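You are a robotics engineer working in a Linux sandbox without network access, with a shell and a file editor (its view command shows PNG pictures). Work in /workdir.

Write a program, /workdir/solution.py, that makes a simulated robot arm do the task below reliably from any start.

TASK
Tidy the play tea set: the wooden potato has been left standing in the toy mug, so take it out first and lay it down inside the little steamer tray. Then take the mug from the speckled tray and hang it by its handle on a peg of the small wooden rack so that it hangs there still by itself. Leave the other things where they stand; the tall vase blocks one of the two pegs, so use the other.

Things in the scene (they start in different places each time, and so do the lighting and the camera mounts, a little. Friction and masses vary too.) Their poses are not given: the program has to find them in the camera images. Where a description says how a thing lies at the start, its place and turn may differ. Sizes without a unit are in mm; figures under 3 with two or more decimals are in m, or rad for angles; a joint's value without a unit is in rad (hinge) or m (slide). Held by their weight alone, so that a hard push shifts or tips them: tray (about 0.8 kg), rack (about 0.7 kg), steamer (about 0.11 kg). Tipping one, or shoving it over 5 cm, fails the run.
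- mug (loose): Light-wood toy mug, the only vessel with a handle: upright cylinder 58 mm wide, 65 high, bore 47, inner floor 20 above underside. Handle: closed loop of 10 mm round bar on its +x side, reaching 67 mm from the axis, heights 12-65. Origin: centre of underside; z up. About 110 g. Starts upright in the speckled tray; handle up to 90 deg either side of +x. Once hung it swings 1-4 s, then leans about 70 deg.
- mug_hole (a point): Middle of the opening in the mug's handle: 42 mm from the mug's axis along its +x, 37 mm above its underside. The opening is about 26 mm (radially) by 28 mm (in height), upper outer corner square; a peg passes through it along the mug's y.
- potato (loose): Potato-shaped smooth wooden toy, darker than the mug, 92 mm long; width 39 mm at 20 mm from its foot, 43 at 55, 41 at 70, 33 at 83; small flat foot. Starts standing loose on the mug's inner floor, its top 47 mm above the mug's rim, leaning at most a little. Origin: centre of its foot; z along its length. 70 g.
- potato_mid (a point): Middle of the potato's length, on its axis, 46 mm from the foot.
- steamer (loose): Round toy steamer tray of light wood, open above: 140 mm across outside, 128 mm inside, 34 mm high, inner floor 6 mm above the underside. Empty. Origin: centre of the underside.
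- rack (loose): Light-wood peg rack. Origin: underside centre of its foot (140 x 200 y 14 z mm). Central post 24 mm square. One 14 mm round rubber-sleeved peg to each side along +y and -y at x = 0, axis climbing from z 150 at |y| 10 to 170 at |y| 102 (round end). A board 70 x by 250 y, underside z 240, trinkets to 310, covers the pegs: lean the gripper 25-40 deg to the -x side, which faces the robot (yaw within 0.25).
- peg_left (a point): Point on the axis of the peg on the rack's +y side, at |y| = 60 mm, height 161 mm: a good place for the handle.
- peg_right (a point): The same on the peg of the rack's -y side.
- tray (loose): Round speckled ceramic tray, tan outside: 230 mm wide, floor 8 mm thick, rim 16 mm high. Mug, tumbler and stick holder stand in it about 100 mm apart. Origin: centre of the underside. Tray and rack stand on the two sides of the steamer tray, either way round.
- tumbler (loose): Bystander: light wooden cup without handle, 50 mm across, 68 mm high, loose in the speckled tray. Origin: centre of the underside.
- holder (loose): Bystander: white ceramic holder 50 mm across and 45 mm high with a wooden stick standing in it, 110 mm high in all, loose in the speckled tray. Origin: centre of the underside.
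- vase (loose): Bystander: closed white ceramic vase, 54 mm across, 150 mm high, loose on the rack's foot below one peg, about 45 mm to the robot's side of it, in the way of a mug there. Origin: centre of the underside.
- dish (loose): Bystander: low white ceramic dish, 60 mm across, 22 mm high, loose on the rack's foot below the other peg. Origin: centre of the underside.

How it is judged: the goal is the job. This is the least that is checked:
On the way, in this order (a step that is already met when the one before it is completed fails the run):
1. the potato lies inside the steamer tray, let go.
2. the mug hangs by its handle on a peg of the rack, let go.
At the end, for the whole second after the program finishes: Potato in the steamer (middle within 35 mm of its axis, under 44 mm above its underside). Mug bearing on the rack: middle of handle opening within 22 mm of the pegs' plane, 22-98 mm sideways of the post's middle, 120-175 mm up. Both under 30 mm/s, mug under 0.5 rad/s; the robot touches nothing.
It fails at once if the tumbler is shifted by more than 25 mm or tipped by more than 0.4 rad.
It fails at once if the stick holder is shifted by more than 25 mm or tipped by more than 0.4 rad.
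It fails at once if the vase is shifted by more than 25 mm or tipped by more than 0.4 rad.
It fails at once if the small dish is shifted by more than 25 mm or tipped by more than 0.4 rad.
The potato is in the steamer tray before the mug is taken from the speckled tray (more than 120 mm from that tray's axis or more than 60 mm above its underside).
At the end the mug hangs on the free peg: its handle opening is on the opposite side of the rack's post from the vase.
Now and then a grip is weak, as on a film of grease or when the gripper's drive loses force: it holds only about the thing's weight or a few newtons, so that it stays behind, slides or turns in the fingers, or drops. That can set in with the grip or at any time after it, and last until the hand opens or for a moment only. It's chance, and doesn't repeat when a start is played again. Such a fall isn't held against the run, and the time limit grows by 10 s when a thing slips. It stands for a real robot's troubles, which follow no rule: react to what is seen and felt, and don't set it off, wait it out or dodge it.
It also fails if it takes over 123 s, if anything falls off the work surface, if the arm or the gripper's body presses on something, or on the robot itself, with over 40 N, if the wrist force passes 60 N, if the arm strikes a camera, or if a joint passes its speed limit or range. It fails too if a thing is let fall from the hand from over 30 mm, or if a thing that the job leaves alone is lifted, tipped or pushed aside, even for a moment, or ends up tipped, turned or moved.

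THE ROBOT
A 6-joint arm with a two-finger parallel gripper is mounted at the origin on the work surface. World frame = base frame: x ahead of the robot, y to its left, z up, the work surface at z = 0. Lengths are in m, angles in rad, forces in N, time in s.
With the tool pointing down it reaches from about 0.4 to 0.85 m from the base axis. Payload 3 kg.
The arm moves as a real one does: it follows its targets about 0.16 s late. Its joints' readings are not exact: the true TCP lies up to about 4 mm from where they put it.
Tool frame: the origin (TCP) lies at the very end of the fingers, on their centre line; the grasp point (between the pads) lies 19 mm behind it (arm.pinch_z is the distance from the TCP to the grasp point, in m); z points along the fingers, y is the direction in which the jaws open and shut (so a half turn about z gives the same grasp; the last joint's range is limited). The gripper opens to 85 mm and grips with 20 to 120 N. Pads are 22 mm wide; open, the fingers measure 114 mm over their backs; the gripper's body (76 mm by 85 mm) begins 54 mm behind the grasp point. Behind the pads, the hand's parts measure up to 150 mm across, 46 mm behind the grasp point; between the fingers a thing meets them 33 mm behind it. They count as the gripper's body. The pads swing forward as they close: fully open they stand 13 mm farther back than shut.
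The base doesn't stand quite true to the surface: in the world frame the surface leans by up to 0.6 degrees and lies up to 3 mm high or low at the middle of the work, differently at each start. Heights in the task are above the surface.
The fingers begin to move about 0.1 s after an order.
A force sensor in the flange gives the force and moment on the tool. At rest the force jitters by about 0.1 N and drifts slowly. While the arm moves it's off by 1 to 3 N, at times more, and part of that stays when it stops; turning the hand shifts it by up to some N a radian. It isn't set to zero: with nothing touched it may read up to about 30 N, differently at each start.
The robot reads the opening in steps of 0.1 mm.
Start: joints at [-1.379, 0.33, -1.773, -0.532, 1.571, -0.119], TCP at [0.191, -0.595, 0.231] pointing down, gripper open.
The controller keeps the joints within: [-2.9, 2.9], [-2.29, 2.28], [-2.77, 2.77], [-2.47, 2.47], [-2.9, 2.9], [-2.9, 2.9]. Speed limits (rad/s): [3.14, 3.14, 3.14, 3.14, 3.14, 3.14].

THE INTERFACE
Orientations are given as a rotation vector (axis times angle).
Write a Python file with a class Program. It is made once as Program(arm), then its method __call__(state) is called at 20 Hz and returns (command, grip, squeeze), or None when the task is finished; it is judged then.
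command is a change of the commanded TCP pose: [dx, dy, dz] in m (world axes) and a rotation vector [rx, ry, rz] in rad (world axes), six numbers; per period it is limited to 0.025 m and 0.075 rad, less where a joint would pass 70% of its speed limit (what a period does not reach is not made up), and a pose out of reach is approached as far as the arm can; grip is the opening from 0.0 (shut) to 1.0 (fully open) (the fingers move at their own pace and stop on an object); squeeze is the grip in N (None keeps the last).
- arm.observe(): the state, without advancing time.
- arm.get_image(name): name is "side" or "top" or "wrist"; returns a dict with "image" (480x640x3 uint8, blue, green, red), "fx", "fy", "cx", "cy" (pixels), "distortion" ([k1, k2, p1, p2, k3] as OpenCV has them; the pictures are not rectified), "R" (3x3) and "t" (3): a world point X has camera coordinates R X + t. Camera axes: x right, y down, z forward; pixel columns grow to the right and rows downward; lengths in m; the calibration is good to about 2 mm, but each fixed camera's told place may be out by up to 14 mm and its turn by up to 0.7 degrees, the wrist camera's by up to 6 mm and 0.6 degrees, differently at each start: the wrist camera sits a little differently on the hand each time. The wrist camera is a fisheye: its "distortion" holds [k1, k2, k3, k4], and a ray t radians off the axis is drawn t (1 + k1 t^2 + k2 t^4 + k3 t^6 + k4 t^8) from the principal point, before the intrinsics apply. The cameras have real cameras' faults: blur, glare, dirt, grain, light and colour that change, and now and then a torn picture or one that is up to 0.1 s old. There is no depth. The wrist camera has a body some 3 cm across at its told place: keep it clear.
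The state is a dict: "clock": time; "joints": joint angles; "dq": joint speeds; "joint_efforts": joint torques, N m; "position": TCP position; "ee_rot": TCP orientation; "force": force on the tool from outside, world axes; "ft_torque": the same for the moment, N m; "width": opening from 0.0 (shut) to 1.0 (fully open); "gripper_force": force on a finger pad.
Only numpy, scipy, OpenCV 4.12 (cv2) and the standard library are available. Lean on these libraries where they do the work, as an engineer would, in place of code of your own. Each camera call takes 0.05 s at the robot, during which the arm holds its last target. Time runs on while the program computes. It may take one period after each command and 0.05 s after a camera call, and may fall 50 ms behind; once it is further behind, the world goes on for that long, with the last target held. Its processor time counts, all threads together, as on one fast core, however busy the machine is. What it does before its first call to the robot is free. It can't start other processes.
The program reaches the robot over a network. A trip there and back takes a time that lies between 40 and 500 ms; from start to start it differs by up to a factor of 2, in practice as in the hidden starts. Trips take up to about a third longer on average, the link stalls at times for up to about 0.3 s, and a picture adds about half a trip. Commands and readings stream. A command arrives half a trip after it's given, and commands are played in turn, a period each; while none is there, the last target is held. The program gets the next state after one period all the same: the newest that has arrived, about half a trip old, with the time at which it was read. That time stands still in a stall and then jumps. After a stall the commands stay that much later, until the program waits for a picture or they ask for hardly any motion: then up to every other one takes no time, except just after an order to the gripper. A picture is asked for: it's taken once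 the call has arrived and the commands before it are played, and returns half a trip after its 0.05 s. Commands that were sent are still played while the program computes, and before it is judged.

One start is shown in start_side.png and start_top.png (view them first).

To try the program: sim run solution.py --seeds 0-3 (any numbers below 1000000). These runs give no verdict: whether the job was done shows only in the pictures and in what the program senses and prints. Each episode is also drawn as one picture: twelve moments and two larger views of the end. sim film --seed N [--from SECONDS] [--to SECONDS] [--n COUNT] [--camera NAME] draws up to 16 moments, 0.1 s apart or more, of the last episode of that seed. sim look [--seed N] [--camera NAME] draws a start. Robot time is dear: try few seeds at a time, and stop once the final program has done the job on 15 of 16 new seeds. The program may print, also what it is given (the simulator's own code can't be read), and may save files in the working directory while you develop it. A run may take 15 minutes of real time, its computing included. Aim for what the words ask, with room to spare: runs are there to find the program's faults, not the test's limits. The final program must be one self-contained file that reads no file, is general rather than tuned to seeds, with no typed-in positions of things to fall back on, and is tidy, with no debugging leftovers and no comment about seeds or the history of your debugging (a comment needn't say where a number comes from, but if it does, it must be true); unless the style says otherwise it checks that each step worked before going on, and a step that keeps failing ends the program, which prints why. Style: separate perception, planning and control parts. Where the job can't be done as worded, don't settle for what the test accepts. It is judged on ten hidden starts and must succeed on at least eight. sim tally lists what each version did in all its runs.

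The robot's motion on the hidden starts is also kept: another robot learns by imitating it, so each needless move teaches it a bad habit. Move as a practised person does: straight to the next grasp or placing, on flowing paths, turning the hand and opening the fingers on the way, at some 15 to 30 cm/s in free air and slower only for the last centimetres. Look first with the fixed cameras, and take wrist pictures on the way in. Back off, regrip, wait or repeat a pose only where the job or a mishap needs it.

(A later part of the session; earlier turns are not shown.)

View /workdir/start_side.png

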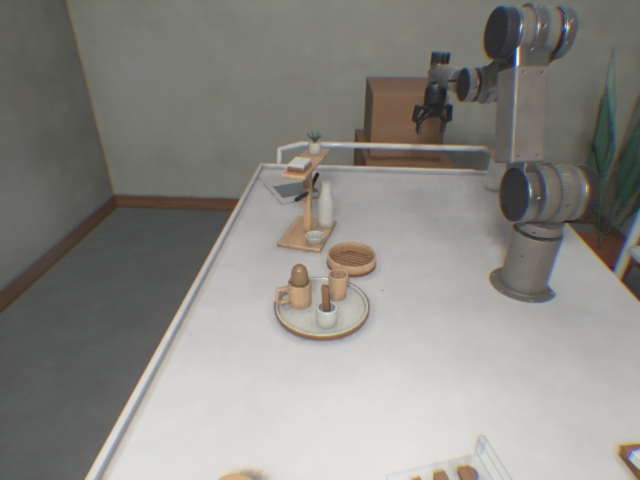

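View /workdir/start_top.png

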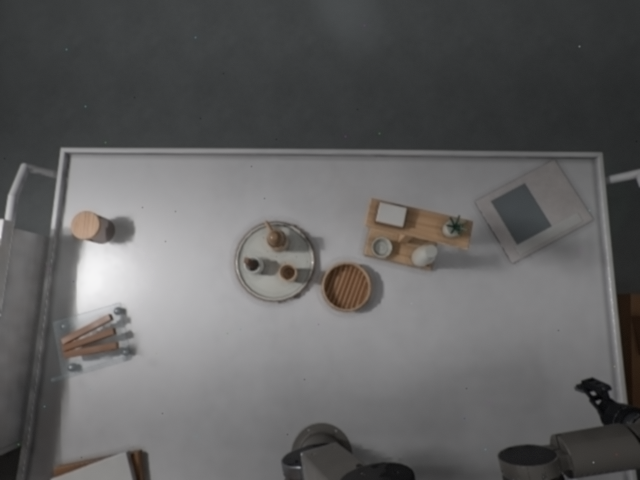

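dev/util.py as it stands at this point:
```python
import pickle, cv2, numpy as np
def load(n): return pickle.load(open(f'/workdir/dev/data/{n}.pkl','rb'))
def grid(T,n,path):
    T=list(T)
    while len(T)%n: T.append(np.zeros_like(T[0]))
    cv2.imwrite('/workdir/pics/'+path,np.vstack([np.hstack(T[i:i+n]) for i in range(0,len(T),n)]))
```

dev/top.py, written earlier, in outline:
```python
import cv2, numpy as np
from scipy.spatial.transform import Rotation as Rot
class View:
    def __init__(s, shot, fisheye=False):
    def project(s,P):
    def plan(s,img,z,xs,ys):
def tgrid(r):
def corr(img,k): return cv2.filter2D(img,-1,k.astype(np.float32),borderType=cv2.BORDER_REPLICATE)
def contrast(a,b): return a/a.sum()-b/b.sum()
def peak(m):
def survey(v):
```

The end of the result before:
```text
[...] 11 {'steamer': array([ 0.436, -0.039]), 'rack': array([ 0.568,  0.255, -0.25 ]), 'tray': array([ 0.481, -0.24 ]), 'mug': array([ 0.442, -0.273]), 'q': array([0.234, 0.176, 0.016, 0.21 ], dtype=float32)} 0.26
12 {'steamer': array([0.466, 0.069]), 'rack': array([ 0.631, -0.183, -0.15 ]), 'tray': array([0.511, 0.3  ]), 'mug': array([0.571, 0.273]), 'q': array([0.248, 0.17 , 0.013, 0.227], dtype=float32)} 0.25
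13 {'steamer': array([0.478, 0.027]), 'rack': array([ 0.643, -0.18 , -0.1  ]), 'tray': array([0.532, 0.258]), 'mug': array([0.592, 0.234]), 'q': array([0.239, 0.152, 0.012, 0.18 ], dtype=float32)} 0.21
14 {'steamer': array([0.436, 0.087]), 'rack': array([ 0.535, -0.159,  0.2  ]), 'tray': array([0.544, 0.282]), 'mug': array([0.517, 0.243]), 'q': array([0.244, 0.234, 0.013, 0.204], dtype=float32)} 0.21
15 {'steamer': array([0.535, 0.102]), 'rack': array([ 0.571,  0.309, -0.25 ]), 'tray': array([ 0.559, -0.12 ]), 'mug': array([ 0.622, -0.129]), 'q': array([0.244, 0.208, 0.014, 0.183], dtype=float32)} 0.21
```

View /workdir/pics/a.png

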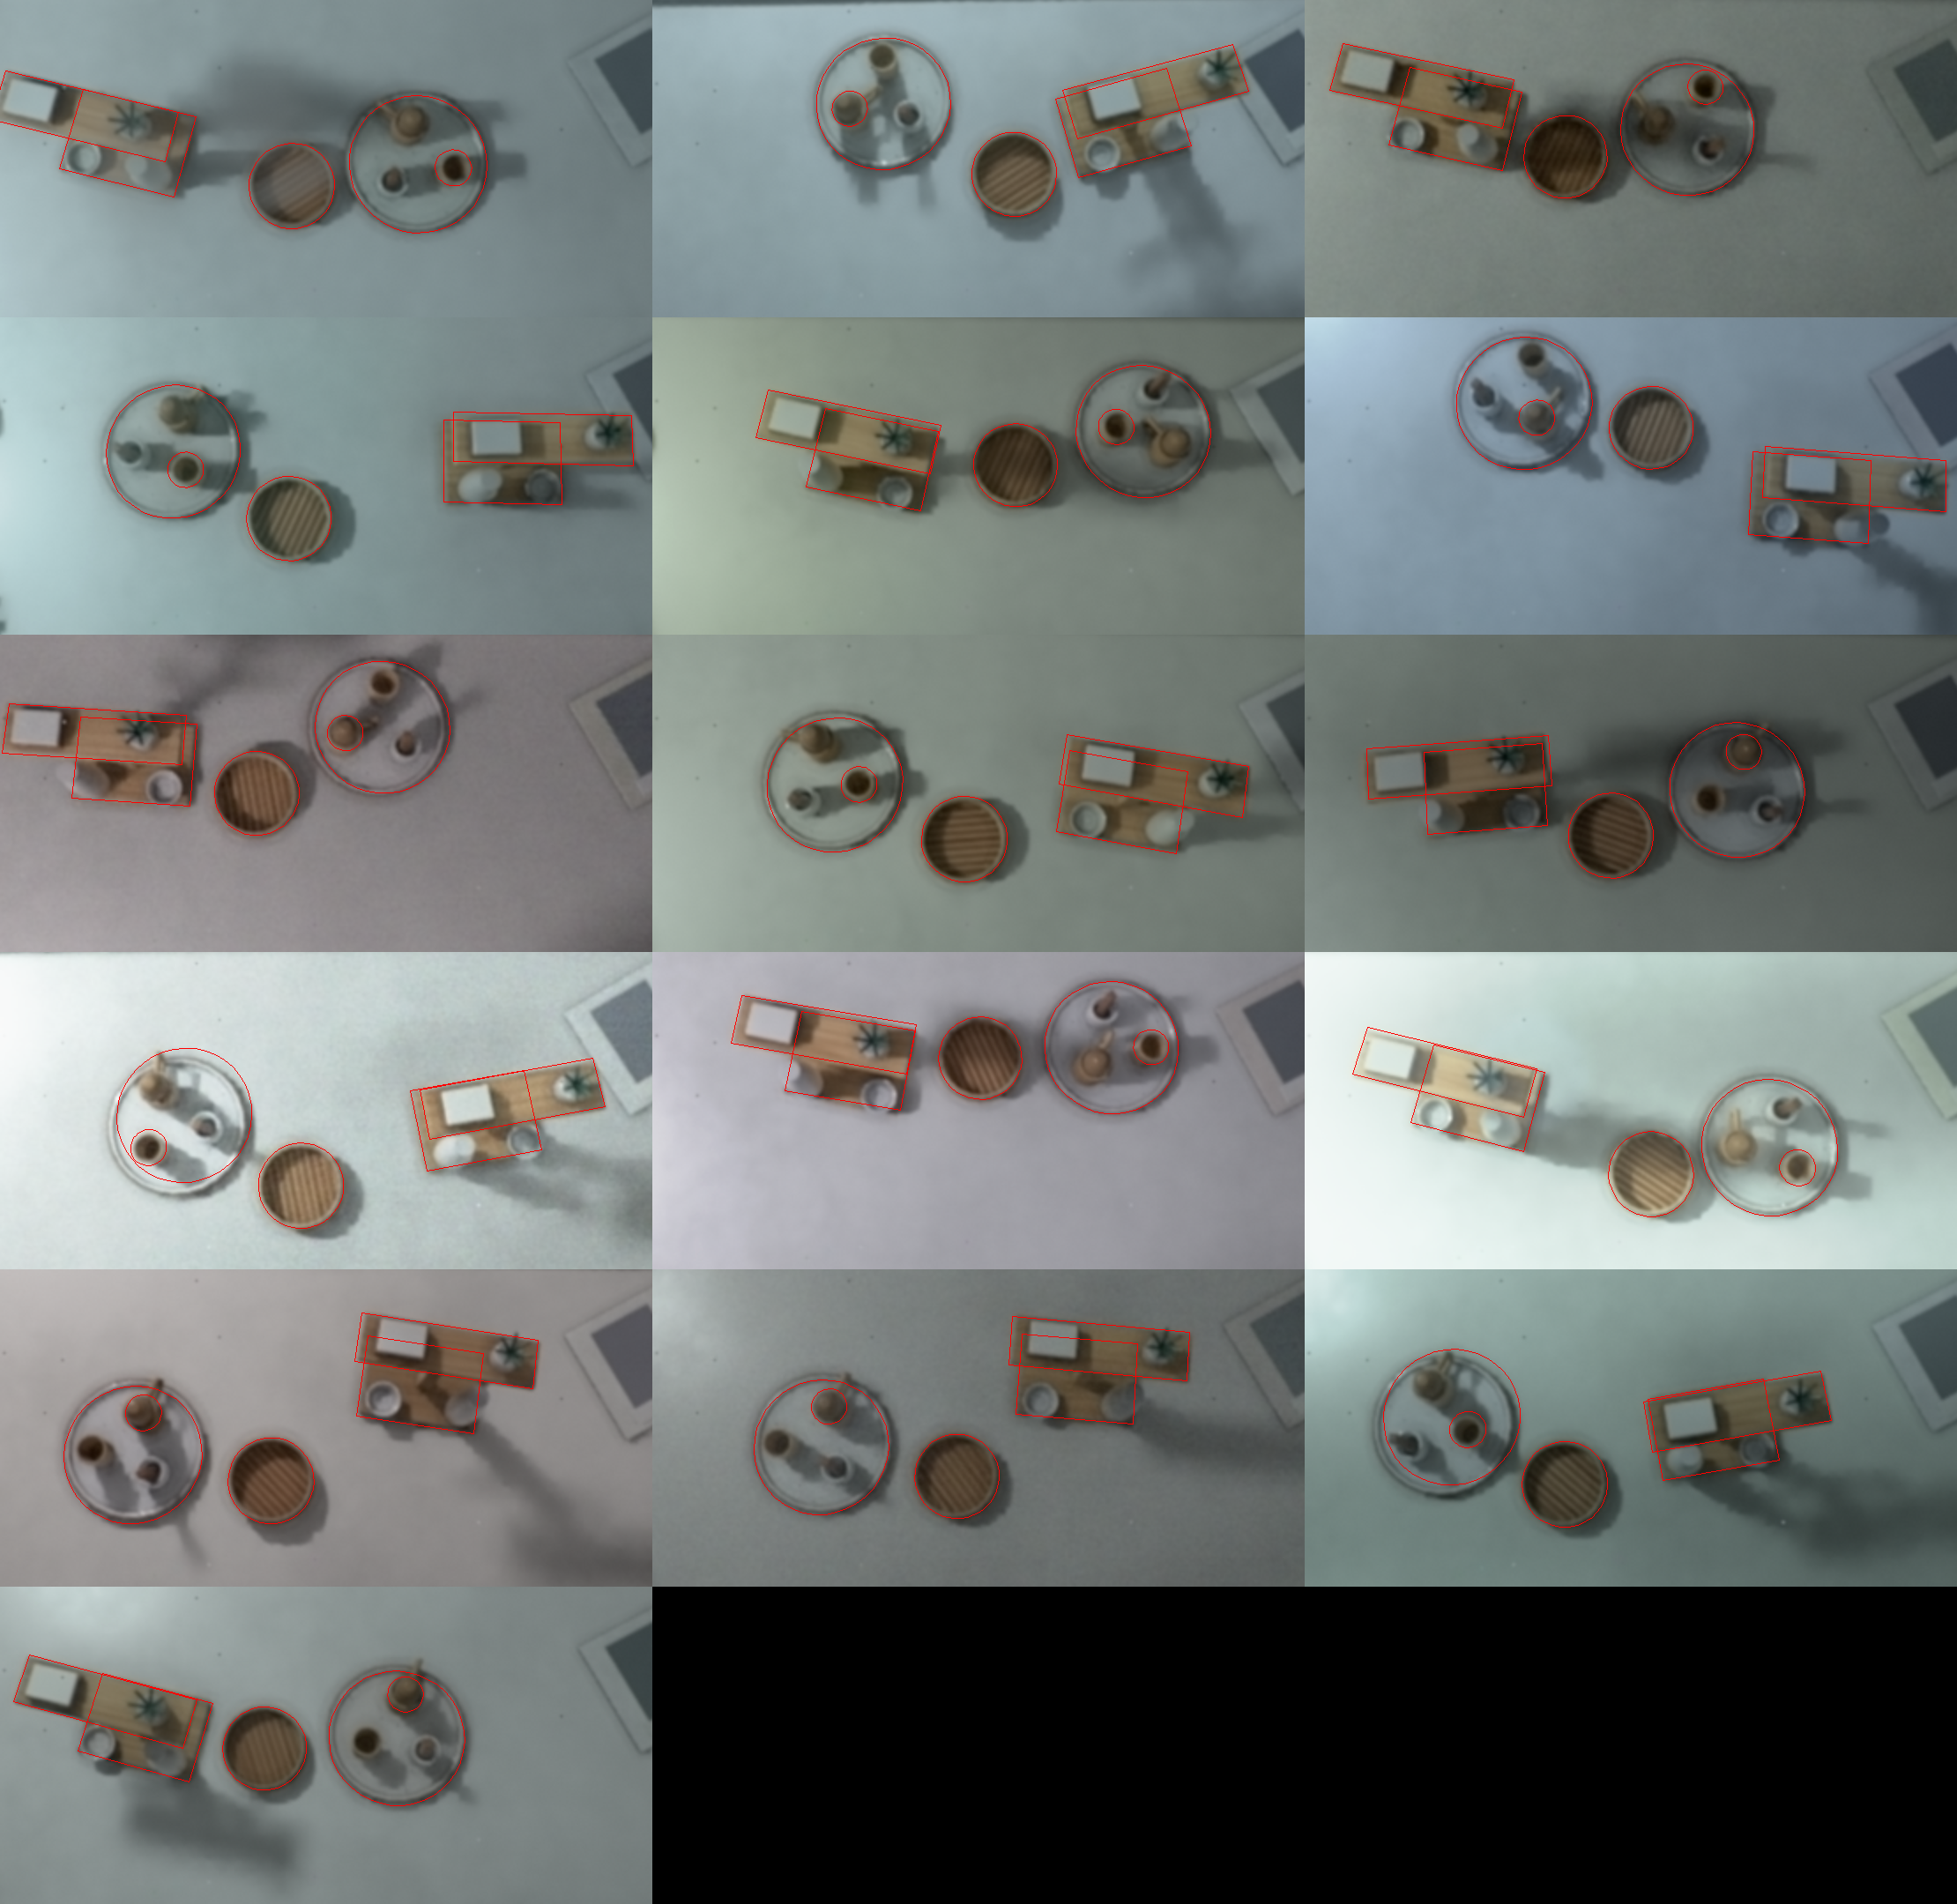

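```bash
cd /workdir; (sed '/^if __name__/,$d' dev/top.py; cat <<'E'
import pickle
def hand(yaw,lean):
    return Rot.from_euler('ZY',[yaw,-lean])*Rot.from_rotvec([np.pi,0,0])
class Program:
    def __init__(s,arm): s.arm=arm; s.g=s.run(); s.log=[]; s.shots=[]; s.grip=1.0
    def __call__(s,st):
        s.st=st
        c=next(s.g,None)
        if c is None:
            pickle.dump((s.log,s.shots),open('/workdir/dev/data/mot1.pkl','wb')); return None
        s.log.append((st,s.p.copy(),s.R.as_rotvec(),s.grip))
        return c,s.grip,40
    def move(s,p,R,v=0.25):
        p0,R0=s.p,s.R; d=(R*R0.inv()).as_rotvec(); p=np.array(p)
        n=int(max(np.linalg.norm(p-p0)/v,np.linalg.norm(d)/0.7,0.3)*20*1.3)
        for i in range(1,n+1):
            u=0.5-0.5*np.cos(np.pi*i/n); q=p0+u*(p-p0); Q=Rot.from_rotvec(u*d)*R0
            c=np.r_[q-s.p,(Q*s.R.inv()).as_rotvec()]; s.p,s.R=q,Q; yield c
    def snap(s,names=('wrist',)):
        for n in names:
            x=s.arm.get_image(n); s.shots.append((n,x,s.arm.observe(),s.p.copy(),s.R.as_rotvec()))
    def run(s):
        s.p=s.st['position'].copy(); s.R=Rot.from_rotvec(s.st['ee_rot'])
        o=survey(View(s.arm.get_image('top'))); s.snap()
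        m=np.r_[o['mug'],0.098]; rk=np.r_[o['rack'][0],0]; ry=o['rack'][1]; st=np.r_[o['steamer'],0.03]
        yield from s.move([0.4,-0.15,0.25],hand(0,0.3))
        R=hand(0,0.75); yield from s.move(m-R.apply([0,0,0.08]),R); s.snap(('wrist','wrist','top','side'))
        R=hand(0.8,0); yield from s.move(m+[0,0,0.07],R); s.snap(('wrist','top','side'))
        R=hand(0,-0.75); yield from s.move(st+[0,0.08,0.16],R); s.snap(('wrist','top','side'))
        yield from s.move([0.45,0.05,0.2],hand(0,0.2))
        s.grip=0.68
        R=hand(ry,0.7); Q=Rot.from_rotvec([0,0,ry])
        yield from s.move(rk+Q.apply([-0.1,0.14,0.17]),R); s.snap()
        yield from s.move(rk+Q.apply([-0.035,0.135,0.15]),R); s.snap(('wrist','top','side'))
        yield from s.move(rk+Q.apply([-0.15,0.14,0.2]),R)
        s.grip=0.0
        yield from s.move([0.45,0.15,0.25],Rot.from_rotvec([0.7,0,0])*hand(0,0)); s.snap()
        s.grip=0.5
        yield from s.move([0.5,0.25,0.3],Rot.from_rotvec([-0.6,0,0])*hand(-1,0)); s.snap()
        for i in range(10): yield np.zeros(6)
E
) > dev/mot1.py; time sim run dev/mot1.py --seeds 1 --film; ls pics
```

```text
seed 1: ran (26.12 s, 0.08 s of it while the program computed)
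  peaks (forces smoothed over 0.04 s; joint_speed as a share of its limit): {'wrist_N': 1.37, 'joint_speed': 0.65}
seed 1 drawn, picture: /workdir/pics/film_19_1.png
1 run
a.png
b.png
film_19_1.png
look_1.png
look_2.png
look_3.png
look_4.png
sides.png
tops.png
wrists.png

real	0m43.602s
user	0m0.044s
sys	0m0.008s
```

```bash
cd /workdir/dev; python3 - <<'E'
from util import *
log,shots=load('mot1')
grid([x['image'] for n,x,*_ in shots if n=='wrist'],3,'a.png')
grid([x['image'] for n,x,*_ in shots if n!='wrist'],2,'b.png')
E
```

View /workdir/pics/a.png

View /workdir/pics/b.png

View /workdir/pics/film_19_1.png

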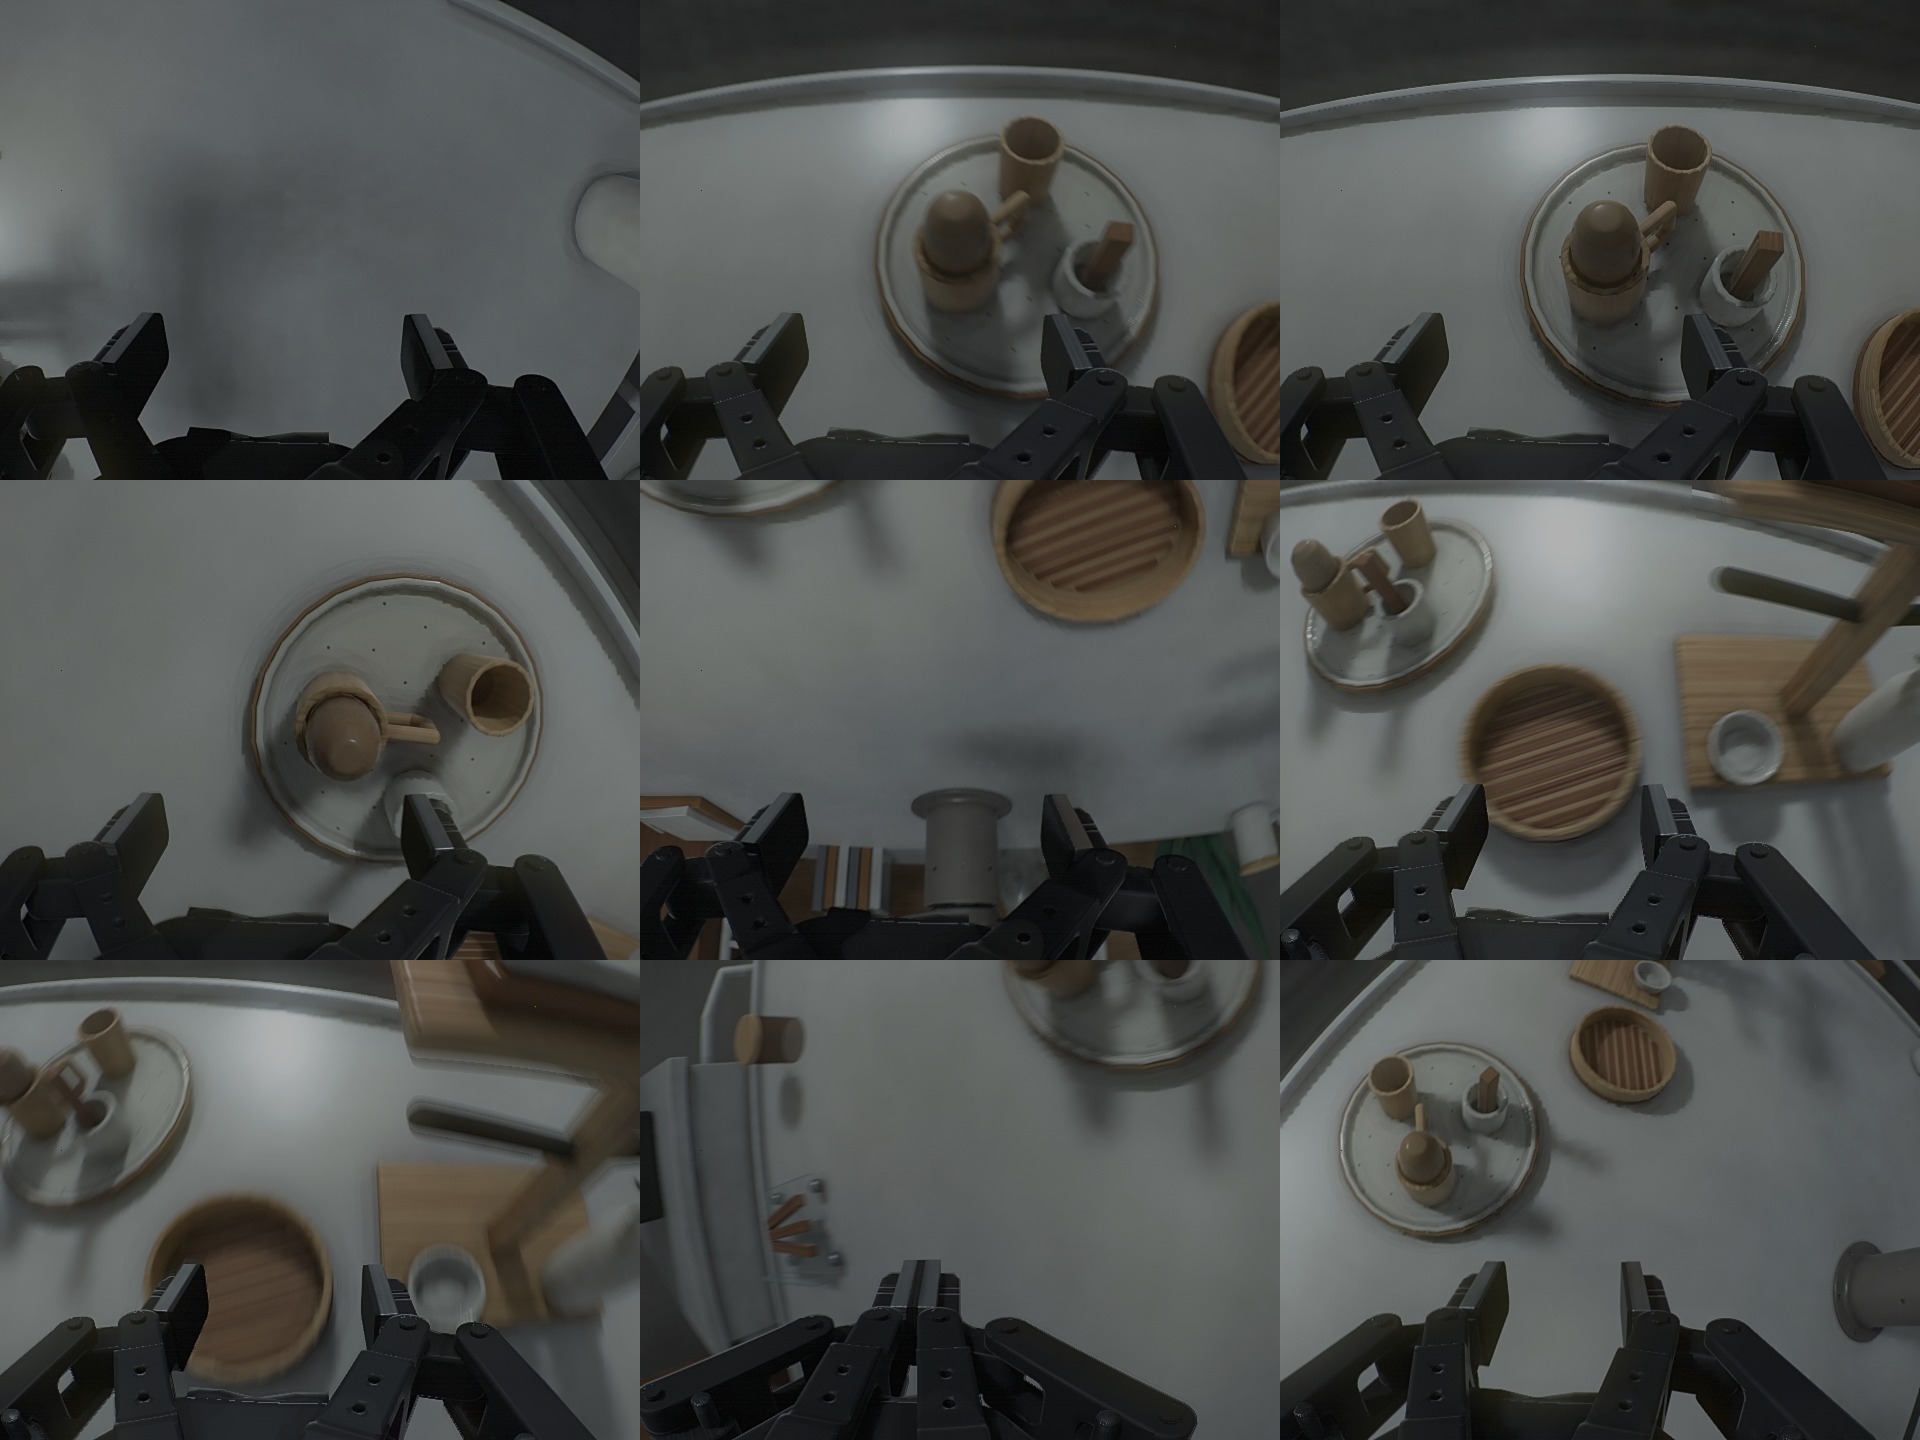

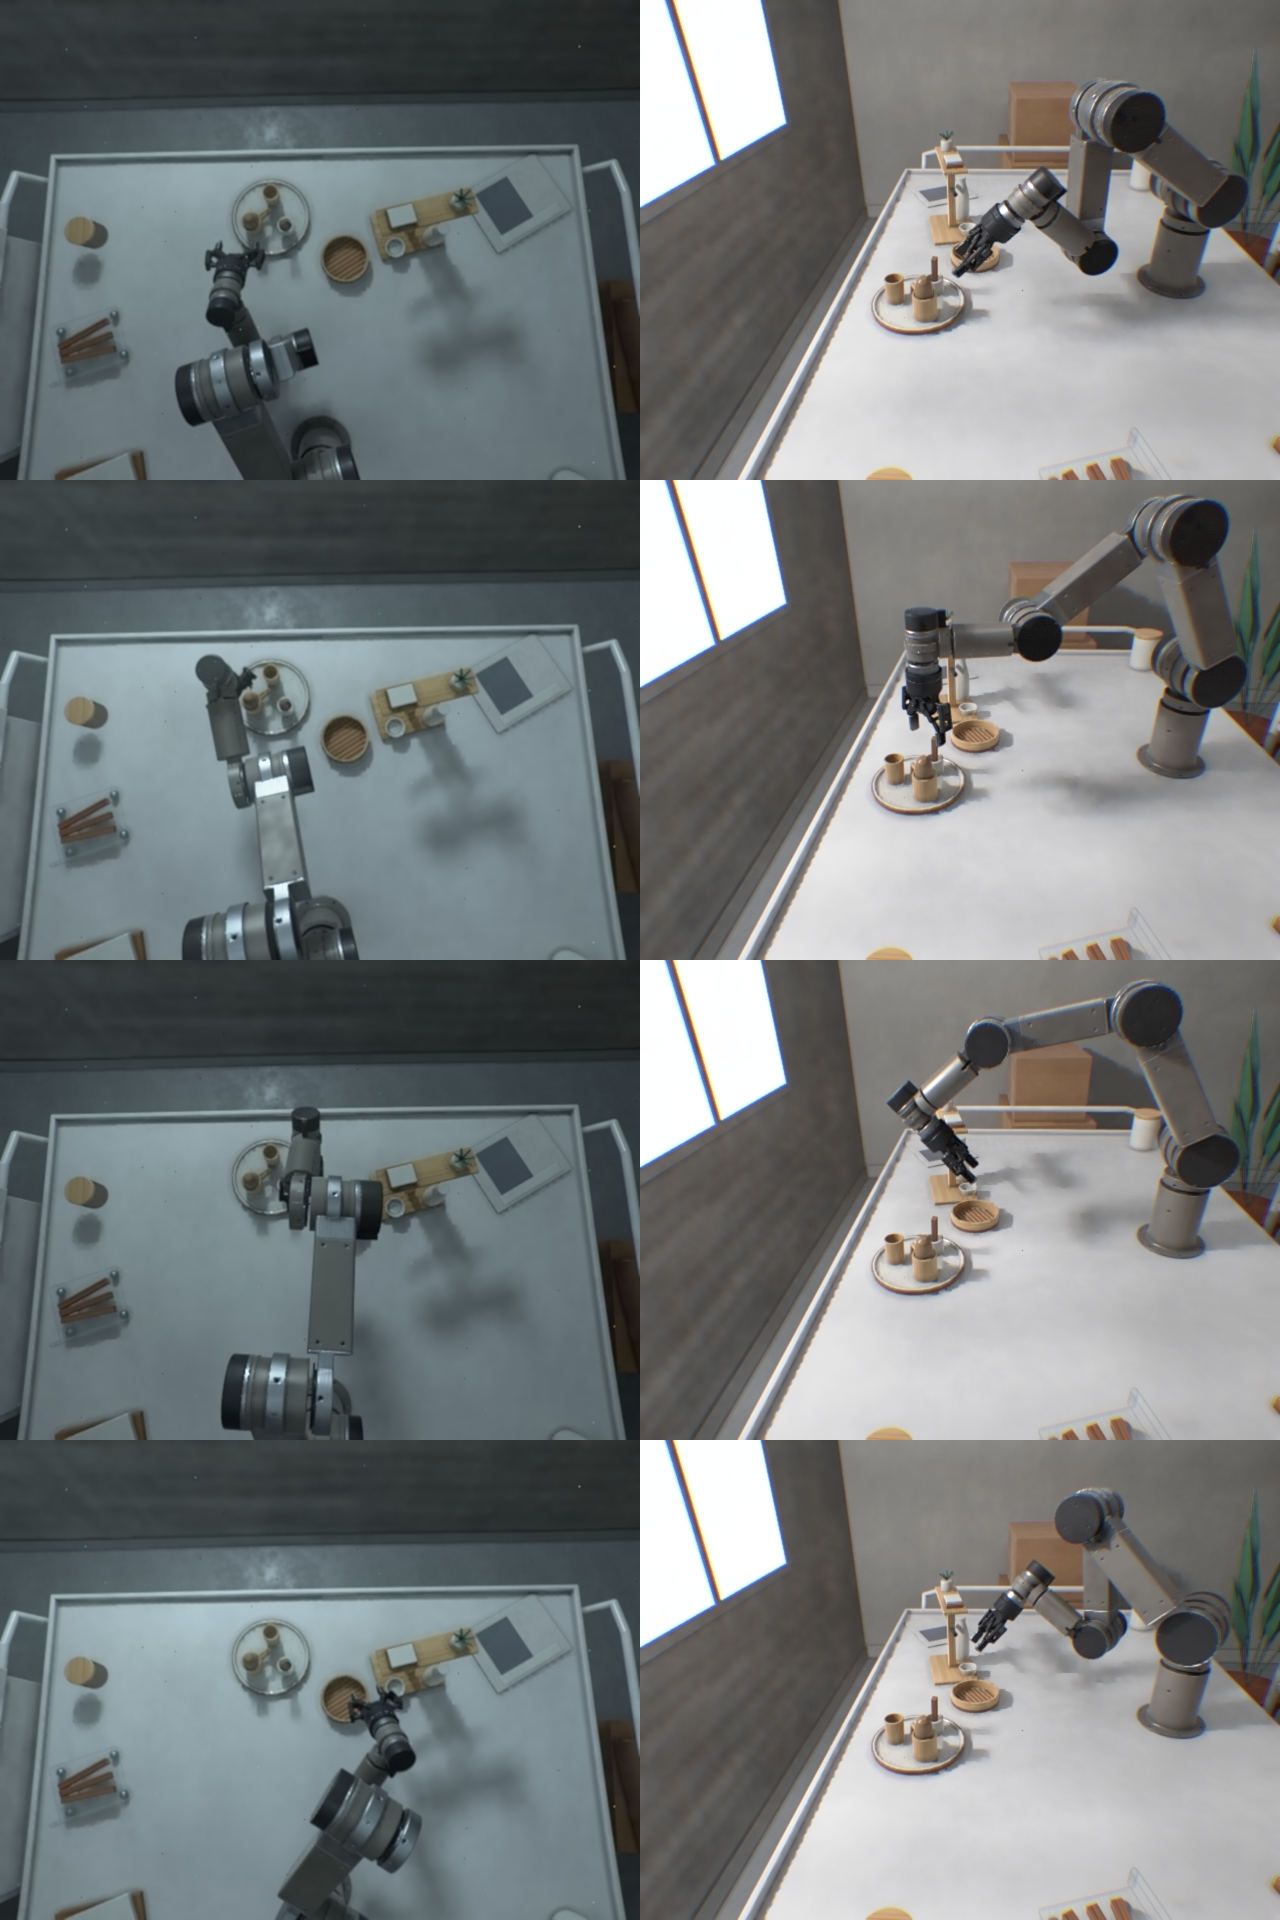

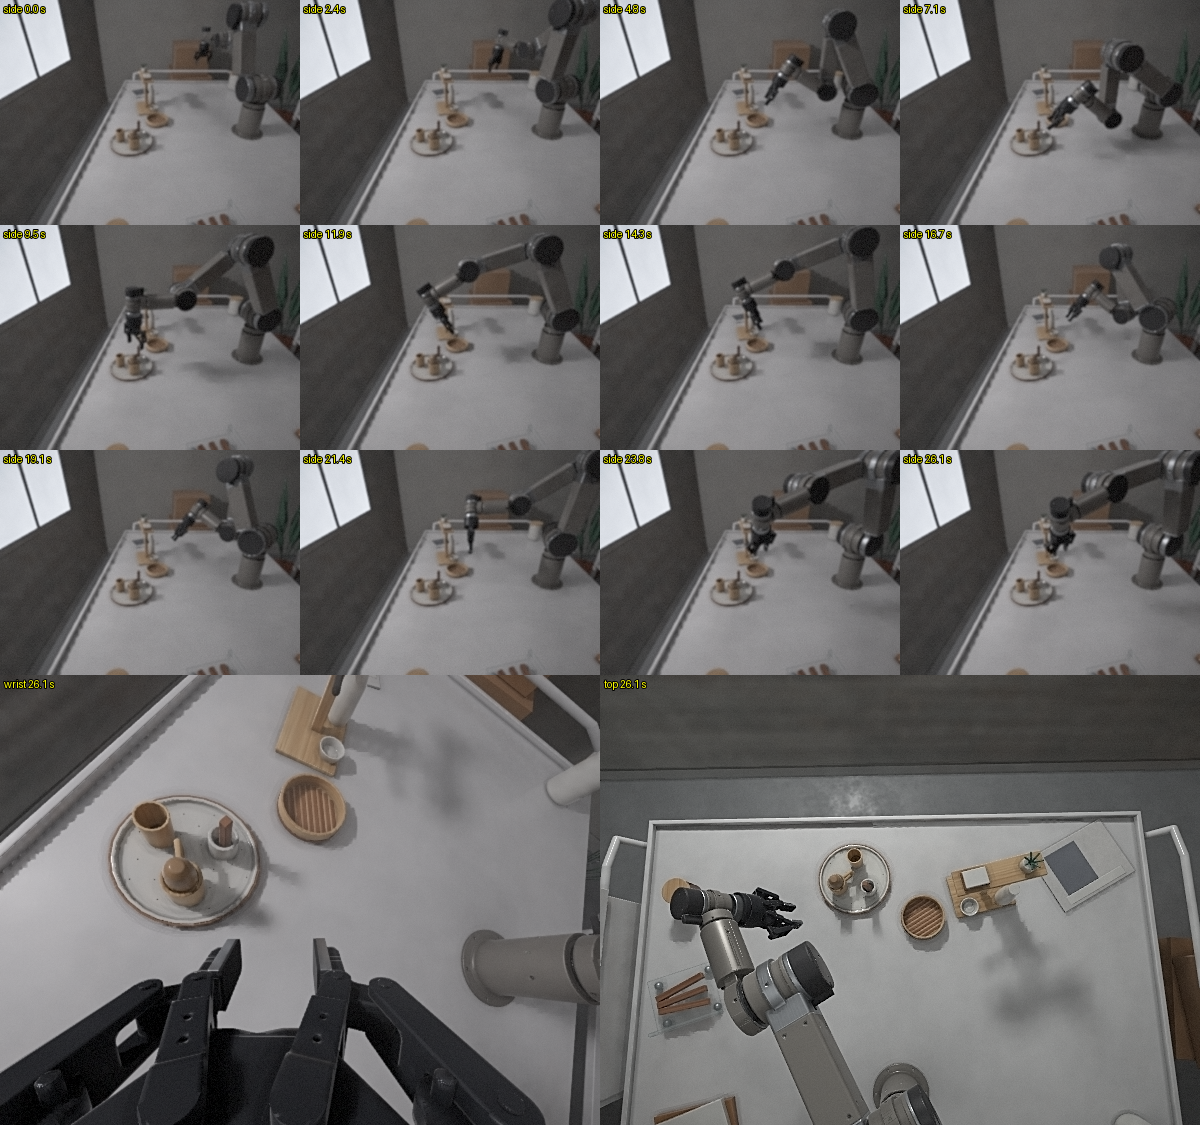

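```bash
cd /workdir/dev; cat > kin.py <<'E'
from util import *
from scipy.spatial.transform import Rotation as Rot
from scipy.optimize import least_squares
import itertools
log,shots=load('mot1')
Q=np.array([l[0]['joints'] for l in log]); P=np.array([l[0]['position'] for l in log]); R=Rot.from_rotvec([l[0]['ee_rot'] for l in log])
np.set_printoptions(precision=4,suppress=True,linewidth=160)
print(Q.min(0),Q.max(0))
ax=[np.array(a,float) for a in ([1,0,0],[-1,0,0],[0,1,0],[0,-1,0],[0,0,1],[0,0,-1])]
res=[]
for c in itertools.product(range(6),repeat=5):
    A=[ax[4]]+[ax[i] for i in c]; M=Rot.identity(12)
    idx=np.linspace(0,len(Q)-1,12).astype(int)
    for j in range(6): M=M*Rot.from_rotvec(Q[idx,j,None]*A[j])
    E=M.inv()*R[idx]; res.append(((E*E[0].inv()).magnitude().max(),c,E[0].as_matrix()))
res.sort(key=lambda r:r[0])
for r in res[:3]: print(r)
A=[ax[4]]+[ax[i] for i in res[0][1]]; print(A)
M=Rot.identity(len(Q)); B=[np.tile(np.eye(3),(len(Q),1,1))]
for j in range(6): M=M*Rot.from_rotvec(Q[:,j,None]*A[j]); B.append(M.as_matrix())
B=np.concatenate(B,2).reshape(-1,21)
x,*_=np.linalg.lstsq(B,P.ravel(),rcond=1e-3); print(x.reshape(7,3), np.abs(B@x-P.ravel()).max())
for n,s,st,p,r in shots:
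    if n=='wrist':
        Rt=Rot.from_rotvec(r).as_matrix(); c=-s['R'].T@s['t']; print(st['clock'],Rt.T@(c-p),st['position']-p,st['joints'],st['width'])
s=shots[0]; Rt=Rot.from_rotvec(s[2]['ee_rot']).as_matrix(); print(s[1]['R']@Rt, Rt.T@(-s[1]['R'].T@s[1]['t']-s[2]['position']))
for l in log[60:130:2]: print(round(l[0]['clock'],3),l[0]['position'],l[1],l[0]['force'])
E
python3 kin.py
```

```text
[-1.3792 -0.2862 -2.7661 -2.3344  1.058  -0.9089] [ 0.5143  0.9601 -1.2239  0.5316  2.2601  1.5993]
(np.float64(9.566618574882214e-16), (2, 3, 2, 4, 3), array([[ 0., -1.,  0.],
       [-0., -0., -1.],
       [ 1.,  0., -0.]]))
(np.float64(0.9386891911089178), (5, 3, 2, 4, 3), array([[ 0.3302, -0.9431,  0.0381],
       [-0.2923, -0.1406, -0.9459],
       [ 0.8975,  0.3012, -0.3221]]))
(np.float64(0.964147492348962), (2, 3, 2, 0, 0), array([[-0.,  0.,  1.],
       [ 1.,  0.,  0.],
       [-0.,  1., -0.]]))
[array([0., 0., 1.]), array([0., 1., 0.]), array([ 0., -1.,  0.]), array([0., 1., 0.]), array([0., 0., 1.]), array([ 0., -1.,  0.])]
[[ 0.      0.      0.1378]
 [-0.      0.0185  0.1378]
 [-0.      0.0185  0.3619]
 [ 0.      0.0185  0.3148]
 [ 0.      0.0185  0.116 ]
 [ 0.     -0.1134  0.116 ]
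 [ 0.     -0.1135  0.    ]] 7.771561172376096e-16
0.7417 [ 0.071   0.0091 -0.1404] [ 0.  0. -0.] [-1.3792  0.3304 -1.7733 -0.5317  1.5708 -0.119 ] 1.0006440281030444
5.8167 [ 0.0696  0.0152 -0.1441] [-0.0015 -0.0006  0.0012] [ 0.2915  0.9577 -2.2189 -2.3351  1.3765  0.2141] 1.0006440281030444
6.1833 [ 0.0714  0.0094 -0.1419] [ 0.     -0.0002  0.0012] [ 0.2929  0.9601 -2.2128 -2.3334  1.3727  0.2165] 1.0006440281030444
9.3833 [ 0.0677  0.0054 -0.142 ] [-0.0011  0.0023  0.0022] [ 0.204   0.5079 -1.7344 -0.677   1.5742 -0.5956] 1.0006440281030444
12.5583 [ 0.0696  0.0039 -0.1441] [0.0005 0.0001 0.001 ] [-0.0845  0.5602 -1.226   0.5284  1.5126 -0.0658] 1.0006440281030444
16.425 [ 0.0784 -0.0045 -0.1368] [-0.0013  0.0028 -0.0007] [-0.6761  0.7198 -2.6685 -2.2757  2.1005 -0.788 ] 0.6797423887587821
17.1833 [ 0.056   0.0099 -0.1682] [-0.0036 -0.0038  0.0044] [-0.5814  0.8244 -2.461  -2.2425  2.0695 -0.6946] 0.6797423887587821
20.7167 [ 0.0774  0.0176 -0.1493] [ 0.0091 -0.0071  0.    ] [-0.1681 -0.0984 -2.2775 -0.4718  2.2554 -0.2187] 0.0
24.1 [ 0.0806  0.0052 -0.1365] [ 0.0095 -0.0045  0.0005] [ 0.514   0.2733 -1.4979  0.1189  1.0602  1.5968] 0.49953161592505857
[[-0.0003  1.     -0.0008]
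 [-0.9599 -0.0006 -0.2804]
 [-0.2804  0.0007  0.9599]] [ 0.071   0.0091 -0.1404]
3.75 [ 0.4008 -0.1493  0.2516] [ 0.4232 -0.1028  0.2375] [ 2.1618 -2.9692 -2.8233]
3.842 [ 0.4028 -0.1451  0.25  ] [ 0.4327 -0.0834  0.2324] [ 1.13   -3.1657 -2.4771]
3.942 [ 0.4066 -0.1374  0.2477] [ 0.4434 -0.0615  0.2266] [ 0.8902 -3.7523 -3.2995]
4.05 [ 0.4129 -0.125   0.2445] [ 0.455  -0.0377  0.2203] [ 1.3377 -2.8343 -2.0551]
4.15 [ 0.4207 -0.1098  0.2406] [ 0.4674 -0.0124  0.2137] [ 1.3899 -3.6546 -1.6794]
4.242 [ 0.4289 -0.0934  0.2366] [0.4803 0.0138 0.2068] [ 1.2475 -3.3087 -2.3009]
4.342 [ 0.4386 -0.0741  0.2315] [0.4932 0.0402 0.1998] [ 1.0236 -3.4638 -1.8591]
4.433 [ 0.4486 -0.0541  0.2264] [0.506  0.0664 0.1929] [ 1.0416 -3.4949 -1.7635]
4.55 [ 0.4619 -0.026   0.2187] [0.5184 0.0917 0.1862] [ 2.5855 -2.8177 -0.7192]
4.65 [ 0.4716 -0.0001  0.2099] [0.5301 0.1155 0.1799] [ 1.4408 -3.9341 -1.9656]
4.708 [0.4789 0.0149 0.206 ] [0.5408 0.1374 0.1741] [ 1.7316 -4.4328 -2.6869]
4.833 [0.4949 0.0474 0.1976] [0.5503 0.1568 0.169 ] [ 0.4814 -3.0268 -1.4577]
4.933 [0.5074 0.073  0.1908] [0.5584 0.1732 0.1647] [-0.146  -3.1552 -1.8219]
5.05 [0.5213 0.1017 0.183 ] [0.5649 0.1865 0.1612] [-1.1115 -3.2493 -1.9408]
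5.142 [0.5314 0.1227 0.1774] [0.5696 0.1961 0.1586] [ 0.5965 -3.1167 -1.1349]
5.242 [0.5415 0.1437 0.1716] [0.5725 0.202  0.1571] [-0.0052 -2.1401 -2.7161]
5.342 [0.5503 0.162  0.1667] [0.5735 0.204  0.1565] [-0.7561 -3.643  -1.7951]
7.008 [0.5736 0.2038 0.1572] [0.5738 0.204  0.1566] [-1.0272 -2.985  -1.5526]
7.092 [0.5736 0.2038 0.1572] [0.5748 0.204  0.1568] [-0.9911 -2.8485 -1.5891]
7.225 [0.5736 0.2038 0.1572] [0.5764 0.204  0.1572] [-0.9664 -2.9046 -1.5655]
7.325 [0.5736 0.2038 0.1569] [0.5787 0.204  0.1576] [-1.1932 -3.099  -1.1667]
7.408 [0.5735 0.2038 0.1548] [0.5815 0.204  0.1582] [-1.0418 -3.4005 -0.8348]
7.517 [0.5739 0.2056 0.1538] [0.5847 0.204  0.1589] [-1.0799 -3.0623 -1.2997]
7.617 [0.5759 0.2071 0.156 ] [0.5884 0.204  0.1597] [-1.1027 -2.7793 -2.3433]
7.708 [0.5783 0.2073 0.1573] [0.5923 0.204  0.1605] [-0.3995 -2.745  -1.5545]
7.808 [0.5808 0.2073 0.1579] [0.5965 0.204  0.1614] [-0.8092 -2.4165 -1.3191]
7.925 [0.5839 0.2072 0.158 ] [0.6007 0.204  0.1623] [-0.7381 -3.1053 -1.382 ]
8.025 [0.5853 0.2066 0.1564] [0.605  0.204  0.1632] [-0.9805 -1.7139 -2.1692]
8.125 [0.5888 0.2066 0.1567] [0.6092 0.204  0.164 ] [ 0.503  -2.1898 -2.1306]
8.225 [0.5928 0.2066 0.1573] [0.6131 0.204  0.1649] [-0.2645 -1.5869 -2.5212]
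8.308 [0.5964 0.2067 0.1579] [0.6168 0.204  0.1656] [-0.3655 -1.4521 -2.2218]
8.4 [0.6003 0.2067 0.1586] [0.62   0.204  0.1663] [ 0.7008 -1.5929 -2.2337]
8.483 [0.6038 0.2067 0.1592] [0.6228 0.204  0.1669] [ 0.8612 -1.217  -2.8548]
8.617 [0.6091 0.2067 0.1604] [0.625  0.204  0.1674] [ 0.3826 -0.6394 -3.5461]
8.725 [0.6131 0.2067 0.1612] [0.6267 0.204  0.1677] [ 0.6044 -1.0354 -3.5302]
```

```bash
cd /workdir/dev; python3 - <<'E'
from util import *
from top import View
from scipy.spatial.transform import Rotation as Rot
log,shots=load('mot1')
W=[s for s in shots if s[0]=='wrist']
def br(im): return np.uint8(255*(im/255.)**0.6)
T=[]
for s in (0,4,13):
    d=load(f'start_{s}'); im=br(d['wrist']['image'])
    T+= [cv2.resize(im[295:415,90:210],None,fx=5,fy=5,interpolation=cv2.INTER_CUBIC),cv2.resize(im[295:415,385:505],None,fx=5,fy=5,interpolation=cv2.INTER_CUBIC)]
T=T[::2]+T[1::2]
grid(T,3,'a.png')
grid([cv2.resize(br(W[2][1]['image'])[110:340,250:520],None,fx=3.5,fy=3.5,interpolation=cv2.INTER_CUBIC),cv2.resize(br(W[3][1]['image'])[150:380,270:540],None,fx=3.5,fy=3.5,interpolation=cv2.INTER_CUBIC)],2,'b.png')
E
```

View /workdir/pics/a.png

View /workdir/pics/b.png

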